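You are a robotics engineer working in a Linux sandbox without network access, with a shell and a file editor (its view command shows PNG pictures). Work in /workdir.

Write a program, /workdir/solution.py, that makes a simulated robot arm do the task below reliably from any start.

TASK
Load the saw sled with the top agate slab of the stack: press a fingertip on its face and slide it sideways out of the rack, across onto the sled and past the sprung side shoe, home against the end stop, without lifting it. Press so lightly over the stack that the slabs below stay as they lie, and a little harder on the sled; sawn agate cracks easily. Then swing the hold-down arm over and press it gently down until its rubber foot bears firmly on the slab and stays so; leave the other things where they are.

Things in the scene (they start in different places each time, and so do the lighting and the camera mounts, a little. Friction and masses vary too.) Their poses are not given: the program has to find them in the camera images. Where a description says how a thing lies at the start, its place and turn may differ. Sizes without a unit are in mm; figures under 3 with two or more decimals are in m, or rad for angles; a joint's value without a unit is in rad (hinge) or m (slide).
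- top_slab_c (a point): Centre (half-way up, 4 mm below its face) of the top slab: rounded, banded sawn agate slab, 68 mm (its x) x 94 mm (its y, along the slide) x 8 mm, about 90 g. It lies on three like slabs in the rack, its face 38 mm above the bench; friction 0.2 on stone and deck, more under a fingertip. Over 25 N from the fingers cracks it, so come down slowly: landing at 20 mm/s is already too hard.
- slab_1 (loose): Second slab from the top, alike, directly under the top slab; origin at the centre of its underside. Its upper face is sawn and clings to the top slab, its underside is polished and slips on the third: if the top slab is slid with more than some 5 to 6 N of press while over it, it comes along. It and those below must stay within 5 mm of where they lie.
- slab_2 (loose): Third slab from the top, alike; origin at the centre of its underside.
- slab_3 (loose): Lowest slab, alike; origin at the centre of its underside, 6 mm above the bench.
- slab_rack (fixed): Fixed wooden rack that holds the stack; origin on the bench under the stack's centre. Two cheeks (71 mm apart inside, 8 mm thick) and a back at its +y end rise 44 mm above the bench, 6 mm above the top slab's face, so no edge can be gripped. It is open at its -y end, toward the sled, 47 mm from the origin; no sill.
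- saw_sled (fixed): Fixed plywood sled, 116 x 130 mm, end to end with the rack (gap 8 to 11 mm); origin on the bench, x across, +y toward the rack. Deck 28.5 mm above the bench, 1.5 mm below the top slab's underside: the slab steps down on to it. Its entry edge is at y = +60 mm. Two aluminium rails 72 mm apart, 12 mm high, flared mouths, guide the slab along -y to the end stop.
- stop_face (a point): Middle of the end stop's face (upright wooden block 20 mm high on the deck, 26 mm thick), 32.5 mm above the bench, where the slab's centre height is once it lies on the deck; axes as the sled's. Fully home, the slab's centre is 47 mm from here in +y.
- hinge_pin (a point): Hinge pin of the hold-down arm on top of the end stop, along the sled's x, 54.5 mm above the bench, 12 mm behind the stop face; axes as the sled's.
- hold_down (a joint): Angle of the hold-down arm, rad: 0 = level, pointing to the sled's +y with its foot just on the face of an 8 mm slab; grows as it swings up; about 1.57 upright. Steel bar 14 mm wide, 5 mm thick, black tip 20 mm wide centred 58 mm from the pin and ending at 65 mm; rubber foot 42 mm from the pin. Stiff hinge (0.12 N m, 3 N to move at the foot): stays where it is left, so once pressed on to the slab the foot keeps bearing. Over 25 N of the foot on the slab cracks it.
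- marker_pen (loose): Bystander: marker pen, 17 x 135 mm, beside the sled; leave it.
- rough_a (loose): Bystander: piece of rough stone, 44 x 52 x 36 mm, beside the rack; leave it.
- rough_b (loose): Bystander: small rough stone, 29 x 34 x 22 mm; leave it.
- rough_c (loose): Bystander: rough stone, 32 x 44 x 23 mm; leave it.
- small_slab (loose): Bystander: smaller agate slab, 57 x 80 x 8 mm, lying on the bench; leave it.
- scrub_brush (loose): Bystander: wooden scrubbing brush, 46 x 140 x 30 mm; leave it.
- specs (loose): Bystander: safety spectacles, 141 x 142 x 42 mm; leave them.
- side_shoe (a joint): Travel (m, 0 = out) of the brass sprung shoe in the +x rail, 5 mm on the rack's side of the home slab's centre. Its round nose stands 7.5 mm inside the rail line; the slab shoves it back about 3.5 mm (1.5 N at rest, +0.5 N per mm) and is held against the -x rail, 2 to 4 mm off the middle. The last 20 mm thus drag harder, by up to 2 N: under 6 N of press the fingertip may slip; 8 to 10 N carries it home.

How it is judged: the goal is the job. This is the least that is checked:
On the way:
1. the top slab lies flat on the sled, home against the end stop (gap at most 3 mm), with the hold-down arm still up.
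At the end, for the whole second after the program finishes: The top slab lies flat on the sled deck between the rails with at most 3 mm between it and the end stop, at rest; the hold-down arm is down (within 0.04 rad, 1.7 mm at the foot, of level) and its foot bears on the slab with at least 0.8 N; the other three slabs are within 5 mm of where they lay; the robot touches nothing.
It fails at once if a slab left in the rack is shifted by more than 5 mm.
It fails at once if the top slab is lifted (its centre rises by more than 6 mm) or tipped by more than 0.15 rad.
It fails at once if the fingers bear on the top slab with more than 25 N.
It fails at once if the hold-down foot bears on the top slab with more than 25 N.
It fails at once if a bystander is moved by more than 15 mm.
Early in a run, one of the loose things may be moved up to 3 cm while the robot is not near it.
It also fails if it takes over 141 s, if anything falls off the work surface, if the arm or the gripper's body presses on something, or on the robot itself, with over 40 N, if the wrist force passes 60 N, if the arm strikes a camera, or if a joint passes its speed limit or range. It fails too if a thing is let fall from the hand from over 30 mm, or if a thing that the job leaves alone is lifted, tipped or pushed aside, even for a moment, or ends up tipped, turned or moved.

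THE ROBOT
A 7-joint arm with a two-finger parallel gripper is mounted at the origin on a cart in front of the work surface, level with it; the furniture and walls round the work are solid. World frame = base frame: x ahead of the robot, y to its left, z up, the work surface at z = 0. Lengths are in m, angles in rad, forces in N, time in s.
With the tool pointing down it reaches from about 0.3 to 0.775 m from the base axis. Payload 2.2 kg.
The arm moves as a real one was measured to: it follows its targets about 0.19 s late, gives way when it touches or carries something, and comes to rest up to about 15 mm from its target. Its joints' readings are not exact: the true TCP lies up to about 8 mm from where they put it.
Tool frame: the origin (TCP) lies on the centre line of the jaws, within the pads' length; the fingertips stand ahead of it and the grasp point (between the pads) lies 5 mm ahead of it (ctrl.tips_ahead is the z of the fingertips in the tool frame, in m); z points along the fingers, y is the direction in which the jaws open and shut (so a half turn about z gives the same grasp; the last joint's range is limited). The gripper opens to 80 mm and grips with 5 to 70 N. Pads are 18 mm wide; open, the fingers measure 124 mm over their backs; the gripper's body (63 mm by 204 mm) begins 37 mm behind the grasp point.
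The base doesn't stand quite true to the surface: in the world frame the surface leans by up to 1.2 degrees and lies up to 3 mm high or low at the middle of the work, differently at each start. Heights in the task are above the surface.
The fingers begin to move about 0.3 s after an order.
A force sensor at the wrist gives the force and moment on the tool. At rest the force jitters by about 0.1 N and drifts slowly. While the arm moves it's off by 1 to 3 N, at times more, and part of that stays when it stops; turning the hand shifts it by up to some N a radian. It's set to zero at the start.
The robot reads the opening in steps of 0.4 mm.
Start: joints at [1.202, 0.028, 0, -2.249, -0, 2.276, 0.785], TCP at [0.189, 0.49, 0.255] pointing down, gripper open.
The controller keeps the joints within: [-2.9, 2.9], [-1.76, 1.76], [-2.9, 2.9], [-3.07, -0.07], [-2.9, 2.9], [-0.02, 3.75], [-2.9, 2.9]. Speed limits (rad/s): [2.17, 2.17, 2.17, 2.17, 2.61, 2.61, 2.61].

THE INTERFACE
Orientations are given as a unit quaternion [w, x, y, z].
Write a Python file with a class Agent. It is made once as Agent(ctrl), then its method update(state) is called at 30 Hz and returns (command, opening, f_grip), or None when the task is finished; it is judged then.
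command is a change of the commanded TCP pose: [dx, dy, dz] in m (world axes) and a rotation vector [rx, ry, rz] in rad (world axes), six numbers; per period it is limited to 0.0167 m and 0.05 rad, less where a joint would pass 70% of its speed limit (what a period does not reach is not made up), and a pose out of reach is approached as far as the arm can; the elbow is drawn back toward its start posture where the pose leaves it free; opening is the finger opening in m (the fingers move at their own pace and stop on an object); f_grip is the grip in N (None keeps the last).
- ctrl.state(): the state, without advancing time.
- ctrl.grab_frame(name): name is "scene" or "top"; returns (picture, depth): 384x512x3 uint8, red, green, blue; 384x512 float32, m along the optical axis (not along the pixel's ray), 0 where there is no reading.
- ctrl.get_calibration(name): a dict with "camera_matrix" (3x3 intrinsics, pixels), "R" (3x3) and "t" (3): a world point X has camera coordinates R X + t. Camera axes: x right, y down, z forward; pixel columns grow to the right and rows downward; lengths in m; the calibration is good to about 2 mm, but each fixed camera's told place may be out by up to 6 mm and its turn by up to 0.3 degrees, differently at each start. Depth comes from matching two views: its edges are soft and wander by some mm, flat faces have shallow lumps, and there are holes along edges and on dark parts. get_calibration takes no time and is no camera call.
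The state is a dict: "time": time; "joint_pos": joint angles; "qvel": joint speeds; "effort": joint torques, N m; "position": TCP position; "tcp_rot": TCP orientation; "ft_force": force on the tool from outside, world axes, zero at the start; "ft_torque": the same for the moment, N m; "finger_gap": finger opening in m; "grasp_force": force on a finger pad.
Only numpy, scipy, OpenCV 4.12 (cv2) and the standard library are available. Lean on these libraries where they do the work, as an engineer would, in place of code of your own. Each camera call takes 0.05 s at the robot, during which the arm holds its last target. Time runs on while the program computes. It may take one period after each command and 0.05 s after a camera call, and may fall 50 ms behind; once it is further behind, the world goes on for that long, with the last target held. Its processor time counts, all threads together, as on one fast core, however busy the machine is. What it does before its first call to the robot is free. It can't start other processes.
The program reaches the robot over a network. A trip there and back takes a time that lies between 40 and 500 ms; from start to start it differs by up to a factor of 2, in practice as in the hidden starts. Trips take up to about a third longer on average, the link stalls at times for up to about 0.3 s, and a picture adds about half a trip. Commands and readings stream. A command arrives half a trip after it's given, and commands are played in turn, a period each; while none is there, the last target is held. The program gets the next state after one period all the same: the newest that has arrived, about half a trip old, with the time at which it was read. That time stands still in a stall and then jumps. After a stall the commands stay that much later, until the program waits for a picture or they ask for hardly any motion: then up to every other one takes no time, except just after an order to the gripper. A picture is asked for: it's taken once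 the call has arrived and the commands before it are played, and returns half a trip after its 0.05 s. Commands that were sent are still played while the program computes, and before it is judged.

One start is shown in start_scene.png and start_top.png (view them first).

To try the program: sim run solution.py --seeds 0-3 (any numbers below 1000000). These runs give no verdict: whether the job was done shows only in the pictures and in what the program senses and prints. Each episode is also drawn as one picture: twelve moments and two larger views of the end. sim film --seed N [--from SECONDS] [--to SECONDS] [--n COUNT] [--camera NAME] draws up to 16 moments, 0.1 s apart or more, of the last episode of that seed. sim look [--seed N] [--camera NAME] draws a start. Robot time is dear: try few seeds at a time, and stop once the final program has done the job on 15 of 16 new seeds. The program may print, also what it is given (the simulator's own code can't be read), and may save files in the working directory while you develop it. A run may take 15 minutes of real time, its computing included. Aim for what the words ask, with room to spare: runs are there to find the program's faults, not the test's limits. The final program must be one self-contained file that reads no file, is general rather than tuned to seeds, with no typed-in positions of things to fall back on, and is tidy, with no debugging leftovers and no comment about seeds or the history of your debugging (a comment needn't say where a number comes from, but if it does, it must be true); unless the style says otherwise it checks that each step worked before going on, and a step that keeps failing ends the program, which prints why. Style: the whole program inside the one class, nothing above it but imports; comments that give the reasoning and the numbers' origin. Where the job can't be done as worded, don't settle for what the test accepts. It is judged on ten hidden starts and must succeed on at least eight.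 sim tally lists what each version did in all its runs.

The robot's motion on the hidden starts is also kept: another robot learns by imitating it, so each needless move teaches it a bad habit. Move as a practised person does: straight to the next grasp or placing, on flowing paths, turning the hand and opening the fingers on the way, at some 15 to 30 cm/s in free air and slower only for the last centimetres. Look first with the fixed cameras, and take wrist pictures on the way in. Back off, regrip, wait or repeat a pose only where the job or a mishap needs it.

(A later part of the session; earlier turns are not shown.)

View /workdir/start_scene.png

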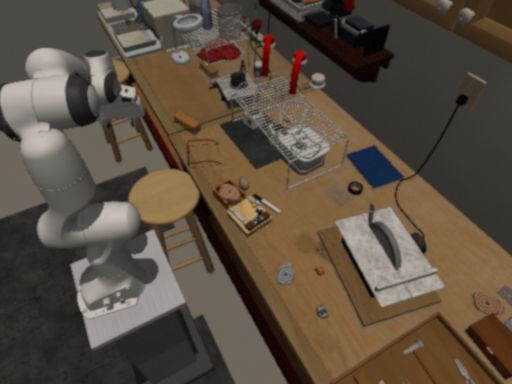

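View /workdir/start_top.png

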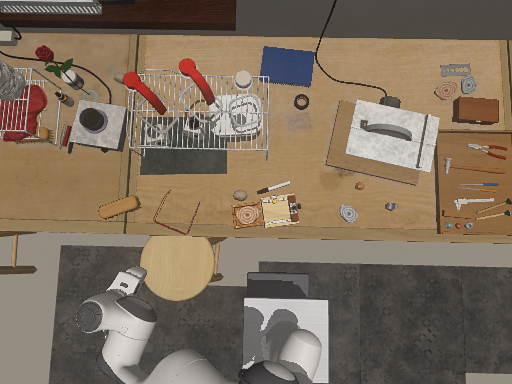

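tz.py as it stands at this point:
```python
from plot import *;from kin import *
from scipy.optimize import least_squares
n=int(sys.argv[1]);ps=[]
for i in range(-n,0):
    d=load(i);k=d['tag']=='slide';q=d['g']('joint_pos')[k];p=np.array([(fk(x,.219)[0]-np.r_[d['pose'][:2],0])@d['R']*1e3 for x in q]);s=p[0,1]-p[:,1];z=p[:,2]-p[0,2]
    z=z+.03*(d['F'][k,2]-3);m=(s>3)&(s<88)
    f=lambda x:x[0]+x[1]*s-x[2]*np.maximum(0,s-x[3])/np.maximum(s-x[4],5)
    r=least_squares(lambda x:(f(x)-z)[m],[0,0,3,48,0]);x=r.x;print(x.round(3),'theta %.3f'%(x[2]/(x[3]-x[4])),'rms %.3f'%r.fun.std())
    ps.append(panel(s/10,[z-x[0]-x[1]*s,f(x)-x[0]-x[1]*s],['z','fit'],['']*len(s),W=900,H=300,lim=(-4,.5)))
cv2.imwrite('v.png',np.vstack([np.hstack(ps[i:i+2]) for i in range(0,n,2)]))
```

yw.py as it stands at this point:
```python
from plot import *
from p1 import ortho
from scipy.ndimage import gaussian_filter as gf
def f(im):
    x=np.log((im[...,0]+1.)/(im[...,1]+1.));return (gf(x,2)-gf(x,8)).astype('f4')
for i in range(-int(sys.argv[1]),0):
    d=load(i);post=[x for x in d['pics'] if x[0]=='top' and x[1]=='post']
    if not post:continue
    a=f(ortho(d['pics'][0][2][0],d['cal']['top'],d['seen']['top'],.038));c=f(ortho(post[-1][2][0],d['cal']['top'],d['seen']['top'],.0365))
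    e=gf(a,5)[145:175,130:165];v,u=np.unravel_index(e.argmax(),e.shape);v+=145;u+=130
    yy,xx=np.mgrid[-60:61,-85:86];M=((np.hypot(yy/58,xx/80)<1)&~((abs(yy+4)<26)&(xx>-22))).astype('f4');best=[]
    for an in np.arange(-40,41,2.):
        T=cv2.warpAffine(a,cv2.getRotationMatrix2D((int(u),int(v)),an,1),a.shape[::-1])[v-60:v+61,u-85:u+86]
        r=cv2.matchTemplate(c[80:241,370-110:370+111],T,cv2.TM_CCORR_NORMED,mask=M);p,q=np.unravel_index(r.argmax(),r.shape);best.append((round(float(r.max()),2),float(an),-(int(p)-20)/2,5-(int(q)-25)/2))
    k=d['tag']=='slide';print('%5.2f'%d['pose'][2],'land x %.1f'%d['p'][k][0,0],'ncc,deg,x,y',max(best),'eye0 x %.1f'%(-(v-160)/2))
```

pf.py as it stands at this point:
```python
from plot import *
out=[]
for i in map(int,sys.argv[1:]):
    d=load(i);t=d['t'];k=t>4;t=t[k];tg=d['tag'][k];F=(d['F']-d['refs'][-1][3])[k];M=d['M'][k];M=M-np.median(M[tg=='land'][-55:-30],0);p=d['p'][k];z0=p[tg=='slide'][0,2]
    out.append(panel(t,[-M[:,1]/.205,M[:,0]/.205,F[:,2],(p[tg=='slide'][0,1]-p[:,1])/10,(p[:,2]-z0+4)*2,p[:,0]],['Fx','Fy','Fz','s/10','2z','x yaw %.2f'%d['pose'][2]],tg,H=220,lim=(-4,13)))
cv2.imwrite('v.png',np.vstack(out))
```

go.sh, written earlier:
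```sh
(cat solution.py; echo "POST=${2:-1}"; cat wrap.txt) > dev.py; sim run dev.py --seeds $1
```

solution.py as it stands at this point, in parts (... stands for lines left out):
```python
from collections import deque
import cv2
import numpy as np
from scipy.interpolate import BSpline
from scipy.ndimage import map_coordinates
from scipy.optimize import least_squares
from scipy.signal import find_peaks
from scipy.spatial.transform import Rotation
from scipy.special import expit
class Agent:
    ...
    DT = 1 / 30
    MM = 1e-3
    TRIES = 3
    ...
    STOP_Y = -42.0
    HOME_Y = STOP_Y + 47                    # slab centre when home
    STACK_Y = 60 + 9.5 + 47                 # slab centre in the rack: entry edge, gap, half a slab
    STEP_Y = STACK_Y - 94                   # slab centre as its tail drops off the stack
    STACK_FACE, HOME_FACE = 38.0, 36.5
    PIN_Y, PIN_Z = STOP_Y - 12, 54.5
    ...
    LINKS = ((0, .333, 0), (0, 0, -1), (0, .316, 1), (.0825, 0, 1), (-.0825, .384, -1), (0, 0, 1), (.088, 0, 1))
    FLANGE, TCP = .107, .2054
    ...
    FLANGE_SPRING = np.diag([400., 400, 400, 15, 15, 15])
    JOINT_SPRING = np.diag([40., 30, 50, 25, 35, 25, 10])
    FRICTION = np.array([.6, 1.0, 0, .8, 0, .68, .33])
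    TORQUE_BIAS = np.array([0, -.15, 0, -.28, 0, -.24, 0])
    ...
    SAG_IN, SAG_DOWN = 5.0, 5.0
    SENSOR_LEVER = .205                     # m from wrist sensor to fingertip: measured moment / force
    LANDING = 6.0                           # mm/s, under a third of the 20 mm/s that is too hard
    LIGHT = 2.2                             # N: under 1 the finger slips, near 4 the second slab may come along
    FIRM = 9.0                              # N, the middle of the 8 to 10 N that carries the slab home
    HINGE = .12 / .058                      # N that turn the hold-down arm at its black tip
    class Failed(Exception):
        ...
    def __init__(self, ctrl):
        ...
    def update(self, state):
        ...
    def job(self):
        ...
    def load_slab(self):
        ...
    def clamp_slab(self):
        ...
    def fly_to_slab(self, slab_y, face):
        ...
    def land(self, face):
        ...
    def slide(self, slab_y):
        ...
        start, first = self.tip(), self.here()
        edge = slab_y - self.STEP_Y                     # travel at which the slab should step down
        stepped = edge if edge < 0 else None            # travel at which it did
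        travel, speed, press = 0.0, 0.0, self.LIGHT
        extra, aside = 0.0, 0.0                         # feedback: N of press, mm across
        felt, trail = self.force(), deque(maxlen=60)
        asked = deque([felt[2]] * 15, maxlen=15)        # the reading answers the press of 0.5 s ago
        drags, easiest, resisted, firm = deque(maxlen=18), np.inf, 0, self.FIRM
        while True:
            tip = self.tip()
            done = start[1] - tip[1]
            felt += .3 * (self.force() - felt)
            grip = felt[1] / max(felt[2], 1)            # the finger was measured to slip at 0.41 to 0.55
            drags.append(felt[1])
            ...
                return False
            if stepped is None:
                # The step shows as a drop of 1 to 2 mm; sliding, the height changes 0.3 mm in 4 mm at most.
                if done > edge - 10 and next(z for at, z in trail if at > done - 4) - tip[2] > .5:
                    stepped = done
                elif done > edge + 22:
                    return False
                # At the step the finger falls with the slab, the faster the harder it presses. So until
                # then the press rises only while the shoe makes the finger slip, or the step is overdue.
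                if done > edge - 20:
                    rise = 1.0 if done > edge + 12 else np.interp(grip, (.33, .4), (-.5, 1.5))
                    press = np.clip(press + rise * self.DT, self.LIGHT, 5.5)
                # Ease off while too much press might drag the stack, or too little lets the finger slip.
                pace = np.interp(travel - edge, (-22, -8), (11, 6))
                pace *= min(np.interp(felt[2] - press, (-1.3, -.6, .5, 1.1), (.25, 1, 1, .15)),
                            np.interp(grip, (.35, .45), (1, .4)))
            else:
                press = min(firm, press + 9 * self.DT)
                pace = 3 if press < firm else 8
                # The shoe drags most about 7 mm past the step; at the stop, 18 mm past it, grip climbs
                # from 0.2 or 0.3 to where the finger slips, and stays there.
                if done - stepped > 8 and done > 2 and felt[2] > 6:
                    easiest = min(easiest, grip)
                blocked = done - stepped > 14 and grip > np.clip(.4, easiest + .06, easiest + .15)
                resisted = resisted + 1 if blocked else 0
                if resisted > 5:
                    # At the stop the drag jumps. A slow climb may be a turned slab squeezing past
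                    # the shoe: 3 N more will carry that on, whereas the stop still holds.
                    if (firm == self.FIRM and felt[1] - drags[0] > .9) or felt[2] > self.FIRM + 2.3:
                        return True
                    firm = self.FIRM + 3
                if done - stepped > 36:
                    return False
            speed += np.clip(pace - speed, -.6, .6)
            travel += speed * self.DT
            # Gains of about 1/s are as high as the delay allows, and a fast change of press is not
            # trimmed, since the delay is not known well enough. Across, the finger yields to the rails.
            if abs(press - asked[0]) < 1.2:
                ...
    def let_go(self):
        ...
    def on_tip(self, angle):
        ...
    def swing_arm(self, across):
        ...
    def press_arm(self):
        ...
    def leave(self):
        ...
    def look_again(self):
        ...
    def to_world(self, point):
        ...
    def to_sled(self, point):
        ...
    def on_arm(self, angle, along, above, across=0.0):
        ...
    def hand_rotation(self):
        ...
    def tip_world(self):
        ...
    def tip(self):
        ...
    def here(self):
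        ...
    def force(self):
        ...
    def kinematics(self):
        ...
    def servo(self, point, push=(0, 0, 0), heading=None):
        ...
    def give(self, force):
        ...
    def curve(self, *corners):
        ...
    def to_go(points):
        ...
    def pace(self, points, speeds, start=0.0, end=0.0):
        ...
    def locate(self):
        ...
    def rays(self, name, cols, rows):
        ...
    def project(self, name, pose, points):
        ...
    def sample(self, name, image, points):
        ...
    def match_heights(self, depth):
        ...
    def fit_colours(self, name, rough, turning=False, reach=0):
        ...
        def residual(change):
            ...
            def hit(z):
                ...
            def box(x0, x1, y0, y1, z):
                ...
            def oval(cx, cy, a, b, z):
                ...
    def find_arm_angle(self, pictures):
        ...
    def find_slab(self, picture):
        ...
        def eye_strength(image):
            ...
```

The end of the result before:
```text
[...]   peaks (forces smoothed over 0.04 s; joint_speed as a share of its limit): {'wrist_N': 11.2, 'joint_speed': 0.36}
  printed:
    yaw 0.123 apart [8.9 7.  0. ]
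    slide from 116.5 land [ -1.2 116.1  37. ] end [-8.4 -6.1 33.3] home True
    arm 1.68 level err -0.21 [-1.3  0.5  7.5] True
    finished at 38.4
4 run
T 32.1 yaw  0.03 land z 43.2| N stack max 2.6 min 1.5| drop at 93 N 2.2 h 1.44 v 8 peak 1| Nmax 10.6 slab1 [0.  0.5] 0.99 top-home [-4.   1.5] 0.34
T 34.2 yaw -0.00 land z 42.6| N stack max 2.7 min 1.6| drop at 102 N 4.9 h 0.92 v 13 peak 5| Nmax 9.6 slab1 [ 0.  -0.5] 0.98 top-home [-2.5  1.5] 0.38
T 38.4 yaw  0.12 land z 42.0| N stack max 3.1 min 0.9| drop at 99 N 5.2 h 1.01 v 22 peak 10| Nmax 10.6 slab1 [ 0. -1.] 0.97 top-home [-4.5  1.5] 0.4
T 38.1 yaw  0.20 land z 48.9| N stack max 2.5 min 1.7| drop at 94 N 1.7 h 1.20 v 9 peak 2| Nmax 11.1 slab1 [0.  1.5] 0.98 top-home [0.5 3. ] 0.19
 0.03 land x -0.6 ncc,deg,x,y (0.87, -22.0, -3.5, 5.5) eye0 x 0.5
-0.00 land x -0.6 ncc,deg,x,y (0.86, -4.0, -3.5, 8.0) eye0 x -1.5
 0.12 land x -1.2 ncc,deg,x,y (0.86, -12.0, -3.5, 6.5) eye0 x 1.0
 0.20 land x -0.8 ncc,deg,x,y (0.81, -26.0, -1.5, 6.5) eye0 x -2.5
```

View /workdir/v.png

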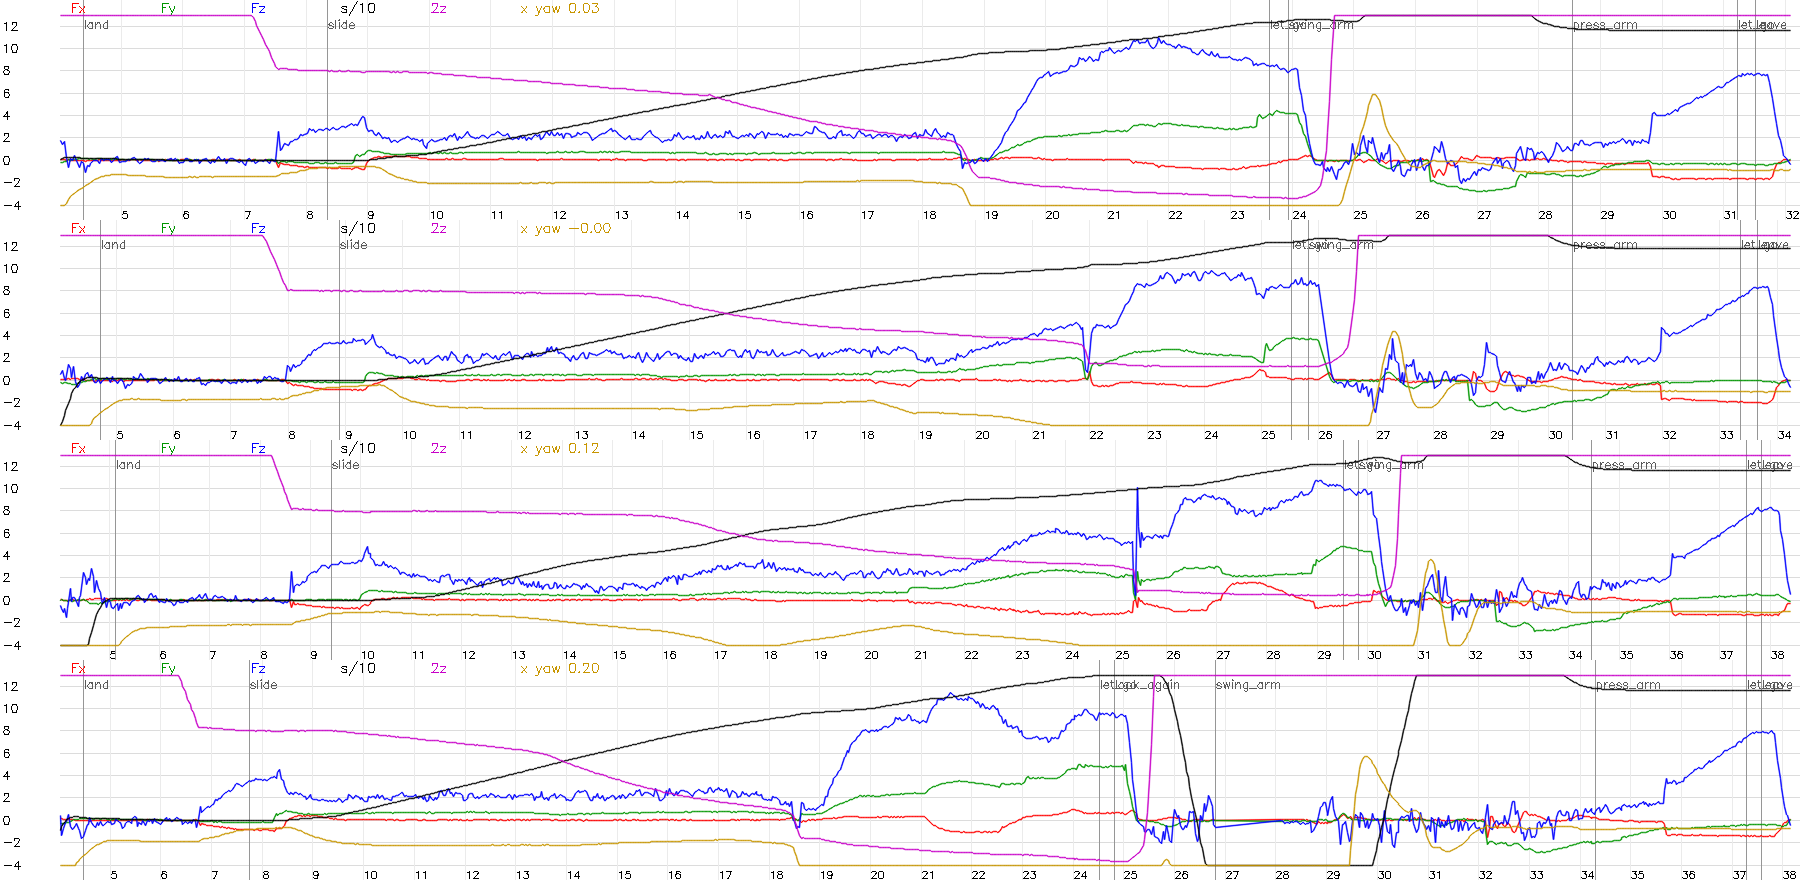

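```bash
cd /workdir; python - <<'E'
s=open('solution.py').read()
a=s.index("                # The shoe drags most about 7");b=s.index("                if done - stepped > 36")
s=s[:a]+"""                # The stop is 18 mm past the step. There the drag jumps and the finger slips. Slip without
                # a jump may be a turned slab squeezing past the shoe: 3 N more will carry that on within
                # a second, whereas the stop still holds.
                blocked = done - stepped > 14 and done > 3 and felt[2] > 6 and grip > .39
                resisted = resisted + 1 if blocked else 0
                if resisted > 5:
                    if resisted > 32 or (firm == self.FIRM and felt[1] - drags[0] > .6):
                        return True
                    firm = self.FIRM + 3
"""+s[b:]
s=s.replace("drags, easiest, resisted, firm = deque(maxlen=18), np.inf, 0, self.FIRM","drags, resisted, firm = deque(maxlen=18), 0, self.FIRM")
open('solution.py','w').write(s)
E
R="'rise = 1.0 if done > edge + 12 else np.interp(grip, (.33, .4), (-.5, 1.5))'"
python off.py "" "$R:'rise = np.clip((max(felt[1]/.36, 2.2+.25*(done-edge))-press)*30,-1,2)'" "$R:'rise = np.clip((max(felt[1]/.33, 2.2+.25*(done-edge-4))-press)*30,-1,2)'" "$R:'rise = np.clip((max(felt[1]/.39, 2.2+.25*(done-edge-2))-press)*30,-1,2)'" "'(1, .4))':'(1, .2))','(-.5, 1.5)':'(-.7, .8)'" "'self.LIGHT, 5.5)':'self.LIGHT, 4.2+.15*max(0,done-edge-4))'"  "'(-10, 12), (0, 2)':'(-18, 2), (0, 2)'" "'(.33, .4), (-.5':'(.37, .43), (-1'"
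```

```text
{}
   s1>3:3 s1max 9.6 Nmax p90 3.3 max 4.3| Nd 3.4 vdrop mean 19.3 p90 32.7 max 37.2| slip mean 8.1 p90 13.5 max 22.7| gap>1:0 homeflag 47 false 0 T 20.8
{'rise = 1.0 if done > edge + 12 else np.interp(grip, (.33, .4), (-.5, 1.5))': 'rise = np.clip((max(felt[1]/.36, 2.2+.25*(done-edge))-press)*30,-1,2)'}
   s1>3:3 s1max 9.6 Nmax p90 3.3 max 4.3| Nd 3.6 vdrop mean 19.6 p90 29.0 max 33.8| slip mean 7.3 p90 12.7 max 18.0| gap>1:0 homeflag 47 false 0 T 20.4
{'rise = 1.0 if done > edge + 12 else np.interp(grip, (.33, .4), (-.5, 1.5))': 'rise = np.clip((max(felt[1]/.33, 2.2+.25*(done-edge-4))-press)*30,-1,2)'}
   s1>3:3 s1max 9.6 Nmax p90 3.4 max 4.3| Nd 3.4 vdrop mean 18.5 p90 28.9 max 33.8| slip mean 7.2 p90 12.6 max 19.3| gap>1:0 homeflag 47 false 0 T 20.3
{'rise = 1.0 if done > edge + 12 else np.interp(grip, (.33, .4), (-.5, 1.5))': 'rise = np.clip((max(felt[1]/.39, 2.2+.25*(done-edge-2))-press)*30,-1,2)'}
   s1>3:3 s1max 9.6 Nmax p90 3.3 max 4.3| Nd 3.4 vdrop mean 18.4 p90 26.8 max 33.6| slip mean 7.8 p90 13.4 max 18.2| gap>1:0 homeflag 47 false 0 T 20.5
{'(1, .4))': '(1, .2))', '(-.5, 1.5)': '(-.7, .8)'}
   s1>3:3 s1max 9.6 Nmax p90 3.3 max 4.3| Nd 3.2 vdrop mean 18.3 p90 28.8 max 34.6| slip mean 8.4 p90 14.9 max 24.1| gap>1:1 homeflag 46 false 0 T 21.2
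{'self.LIGHT, 5.5)': 'self.LIGHT, 4.2+.15*max(0,done-edge-4))'}
   s1>3:3 s1max 9.6 Nmax p90 3.3 max 4.3| Nd 3.2 vdrop mean 18.0 p90 27.4 max 31.4| slip mean 8.2 p90 13.5 max 23.1| gap>1:0 homeflag 47 false 0 T 20.8
{'(-10, 12), (0, 2)': '(-18, 2), (0, 2)'}
   s1>3:3 s1max 9.6 Nmax p90 3.3 max 4.3| Nd 3.4 vdrop mean 18.7 p90 29.7 max 32.9| slip mean 8.0 p90 13.4 max 22.1| gap>1:0 homeflag 47 false 0 T 20.7
{'(.33, .4), (-.5': '(.37, .43), (-1'}
   s1>3:3 s1max 9.6 Nmax p90 3.3 max 4.3| Nd 3.3 vdrop mean 18.5 p90 30.3 max 34.8| slip mean 8.9 p90 16.8 max 25.6| gap>1:1 homeflag 46 false 0 T 20.9
```

```bash
cd /workdir; python - <<'E'
s=open('solution.py').read()
a=s.index("                # At the step the finger falls");b=s.index("                # Ease off while")
s=s[:a]+"""                # At the step the finger falls with the slab, the faster the harder it presses. So until
                # then the press rises only as the shoe's drag demands, and past 4.4 N only once the step
                # is well overdue: by then the finger has slipped forward and has less far to fall.
                if done > edge - 20:
                    wanted = max(min(felt[1] / .36, 4.4), self.LIGHT + .3 * (done - edge - 1))
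                    press += np.clip(np.clip(wanted, self.LIGHT, 6) - press, -self.DT, 2 * self.DT)
"""+s[b:]
s=s.replace("(-10, 12), (0, 2)","(-14, 6), (0, 2)")
open('solution.py','w').write(s)
E
md5sum solution.py; awk 'length>120{print FILENAME": "FNR}' solution.py; python off.py "" "" | head -2; sh go.sh 400-406 1 | grep -v drawn; python ev.py 7 s; mv v.png w.png; python tz.py 8 | grep -o 'theta.....\S' | tail -7| xargs; python yw.py 7; python pf.py -7 -6 -5 -4 -3 -2 -1
```

View /workdir/v.png

View /workdir/w.png

```text
fe990e80817faa591bb4595d59aca9a7  solution.py
{}
   s1>3:3 s1max 9.6 Nmax p90 3.4 max 4.3| Nd 3.5 vdrop mean 18.7 p90 28.8 max 29.5| slip mean 7.5 p90 12.9 max 16.2| gap>1:0 homeflag 47 false 0 T 20.4
seed 400: ran (35.89 s, 0.56 s of it while the program computed)
  peaks (forces smoothed over 0.04 s; joint_speed as a share of its limit): {'wrist_N': 10.23, 'joint_speed': 0.31}
  printed:
    yaw -0.068 apart [ 2.7 -5.4  0. ]
    slide from 116.5 land [ -0.7 121.2  41.7] end [-7.1 -3.7 37.3] home True
    arm 1.56 level err -0.21 [-1.4 -0.3  7.3] True
    finished at 31.6
seed 401: ran (36.18 s, 0.61 s of it while the program computed)
  peaks (forces smoothed over 0.04 s; joint_speed as a share of its limit): {'wrist_N': 10.46, 'joint_speed': 0.35}
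  printed:
    yaw -0.022 apart [3.6 9.1 0. ]
    slide from 116.5 land [ -0.8 119.6  37.6] end [-8.1  3.1 32.9] home True
    arm 1.60 level err -0.31 [-1.4  0.3  7.5] True
    finished at 32.0
seed 402: ran (37.02 s, 0.63 s of it while the program computed)
  peaks (forces smoothed over 0.04 s; joint_speed as a share of its limit): {'wrist_N': 10.12, 'joint_speed': 0.31}
  printed:
    yaw -0.104 apart [-5.6 12.5  0. ]
    slide from 116.5 land [ -1.1 116.3  41.1] end [-7.9 -1.5 39. ] home True
    arm 1.68 level err -0.15 [-1.3 -0.1  7.3] True
    finished at 32.7
seed 403: ran (62.18 s, 0.69 s of it while the program computed)
  peaks (forces smoothed over 0.04 s; joint_speed as a share of its limit): {'wrist_N': 8.96, 'joint_speed': 0.38}
  printed:
    yaw 0.247 apart [-0.9 -0.3  0. ]
    slide from 116.5 land [ -1.3 115.1  39. ] end [-5.3 -1.  35.9] home False
    slide from 25.5 land [-1.8 23.4 36. ] end [-3.1 -1.8 35.9] home False
    arm 1.72 level err -0.59 [-2.  -0.1  7.4] True
    finished at 57.7
seed 404: ran (41.12 s, 0.68 s of it while the program computed)
  peaks (forces smoothed over 0.04 s; joint_speed as a share of its limit): {'wrist_N': 11.26, 'joint_speed': 0.38}
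  printed:
    yaw 0.020 apart [-2.7  9.   0. ]
    slide from 116.5 land [ -0.6 115.3  34.8] end [-6.7 -9.1 31.3] home True
    arm 1.74 level err -0.14 [-1.3  0.2  7.4] True
    finished at 36.5
seed 405: ran (37.92 s, 0.59 s of it while the program computed)
  peaks (forces smoothed over 0.04 s; joint_speed as a share of its limit): {'wrist_N': 9.65, 'joint_speed': 0.4}
  printed:
    yaw 0.230 apart [-2.  -3.6  0. ]
    slide from 116.5 land [ -1.3 117.9  36.6] end [-5.7  0.8 34. ] home True
    arm 1.64 level err -0.34 [-0.7  0.6  7.3] True
    finished at 33.3
seed 406: ran (36.23 s, 0.61 s of it while the program computed)
  peaks (forces smoothed over 0.04 s; joint_speed as a share of its limit): {'wrist_N': 9.83, 'joint_speed': 0.33}
  printed:
    yaw 0.007 apart [-1.7  2.8  0. ]
    slide from 116.5 land [ -1.2 115.2  41.9] end [-7.4  0.9 37.5] home True
    arm 1.80 level err -0.30 [-1.8 -0.   7.5] True
    finished at 32.0
7 run
T 32.7 yaw -0.10 land z 46.1| N stack max 2.5 min 1.6| drop at 95 N 4.4 h 1.11 v 11 peak 5| Nmax 9.6 slab1 [ 0. -1.] 0.96 top-home [-4.  1.] 0.4
T 31.9 yaw -0.02 land z 42.6| N stack max 2.6 min 1.4| drop at 93 N 3.6 h 1.40 v 9 peak 1| Nmax 9.8 slab1 [0. 1.] 0.96 top-home [-3.5  6. ] 0.45
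T 31.6 yaw -0.07 land z 46.7| N stack max 2.5 min 1.7| drop at 98 N 2.1 h 1.29 v 10 peak 3| Nmax 10.0 slab1 [ 1.5 -3.5] 0.97 top-home [-3.  -1.5] 0.22
T 57.7 yaw  0.25 land z 44.0| N stack max 3.0 min 0.5| drop at 112 N 6.3 h 0.37 v 12 peak 6| Nmax 6.6 slab1 [-1.   0.5] 0.97 top-home [-5.5  2. ] 0.5
T 33.3 yaw  0.23 land z 41.6| N stack max 2.6 min 1.4| drop at 95 N 2.9 h 1.08 v 15 peak 7| Nmax 9.6 slab1 [ 0.5 -0.5] 0.99 top-home [-2.   3.5] 0.35
T 31.9 yaw  0.01 land z 46.9| N stack max 2.5 min 1.6| drop at 94 N 4.5 h 1.26 v 14 peak 6| Nmax 9.6 slab1 [0.5 1. ] 0.97 top-home [-3.   5.5] 0.31
T 36.5 yaw  0.02 land z 39.8| N stack max 2.9 min 0.2| drop at 97 N 2.2 h 1.02 v 13 peak 8| Nmax 10.6 slab1 [ 0.5 -2.5] 0.95 top-home [-1.5  0. ] 0.38
theta 0.069 theta 0.054 theta 0.061 theta 0.087 theta 0.069 theta 0.061 theta 0.106
-0.10 land x -1.1 ncc,deg,x,y (0.86, -6.0, -3.0, 7.0) eye0 x 1.0
-0.02 land x -0.8 ncc,deg,x,y (0.9, -12.0, -4.0, 8.5) eye0 x -0.5
-0.07 land x -0.7 ncc,deg,x,y (0.86, -18.0, -2.0, 7.0) eye0 x 0.5
 0.25 land x -1.3 ncc,deg,x,y (0.9, -10.0, -2.5, 7.0) eye0 x 3.0
 0.23 land x -1.4 ncc,deg,x,y (0.8, -8.0, -3.0, 8.0) eye0 x -1.0
 0.01 land x -1.2 ncc,deg,x,y (0.84, -8.0, -3.0, 8.5) eye0 x 0.5
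 0.02 land x -0.6 ncc,deg,x,y (0.85, -22.0, -3.5, 6.0) eye0 x -2.0
```

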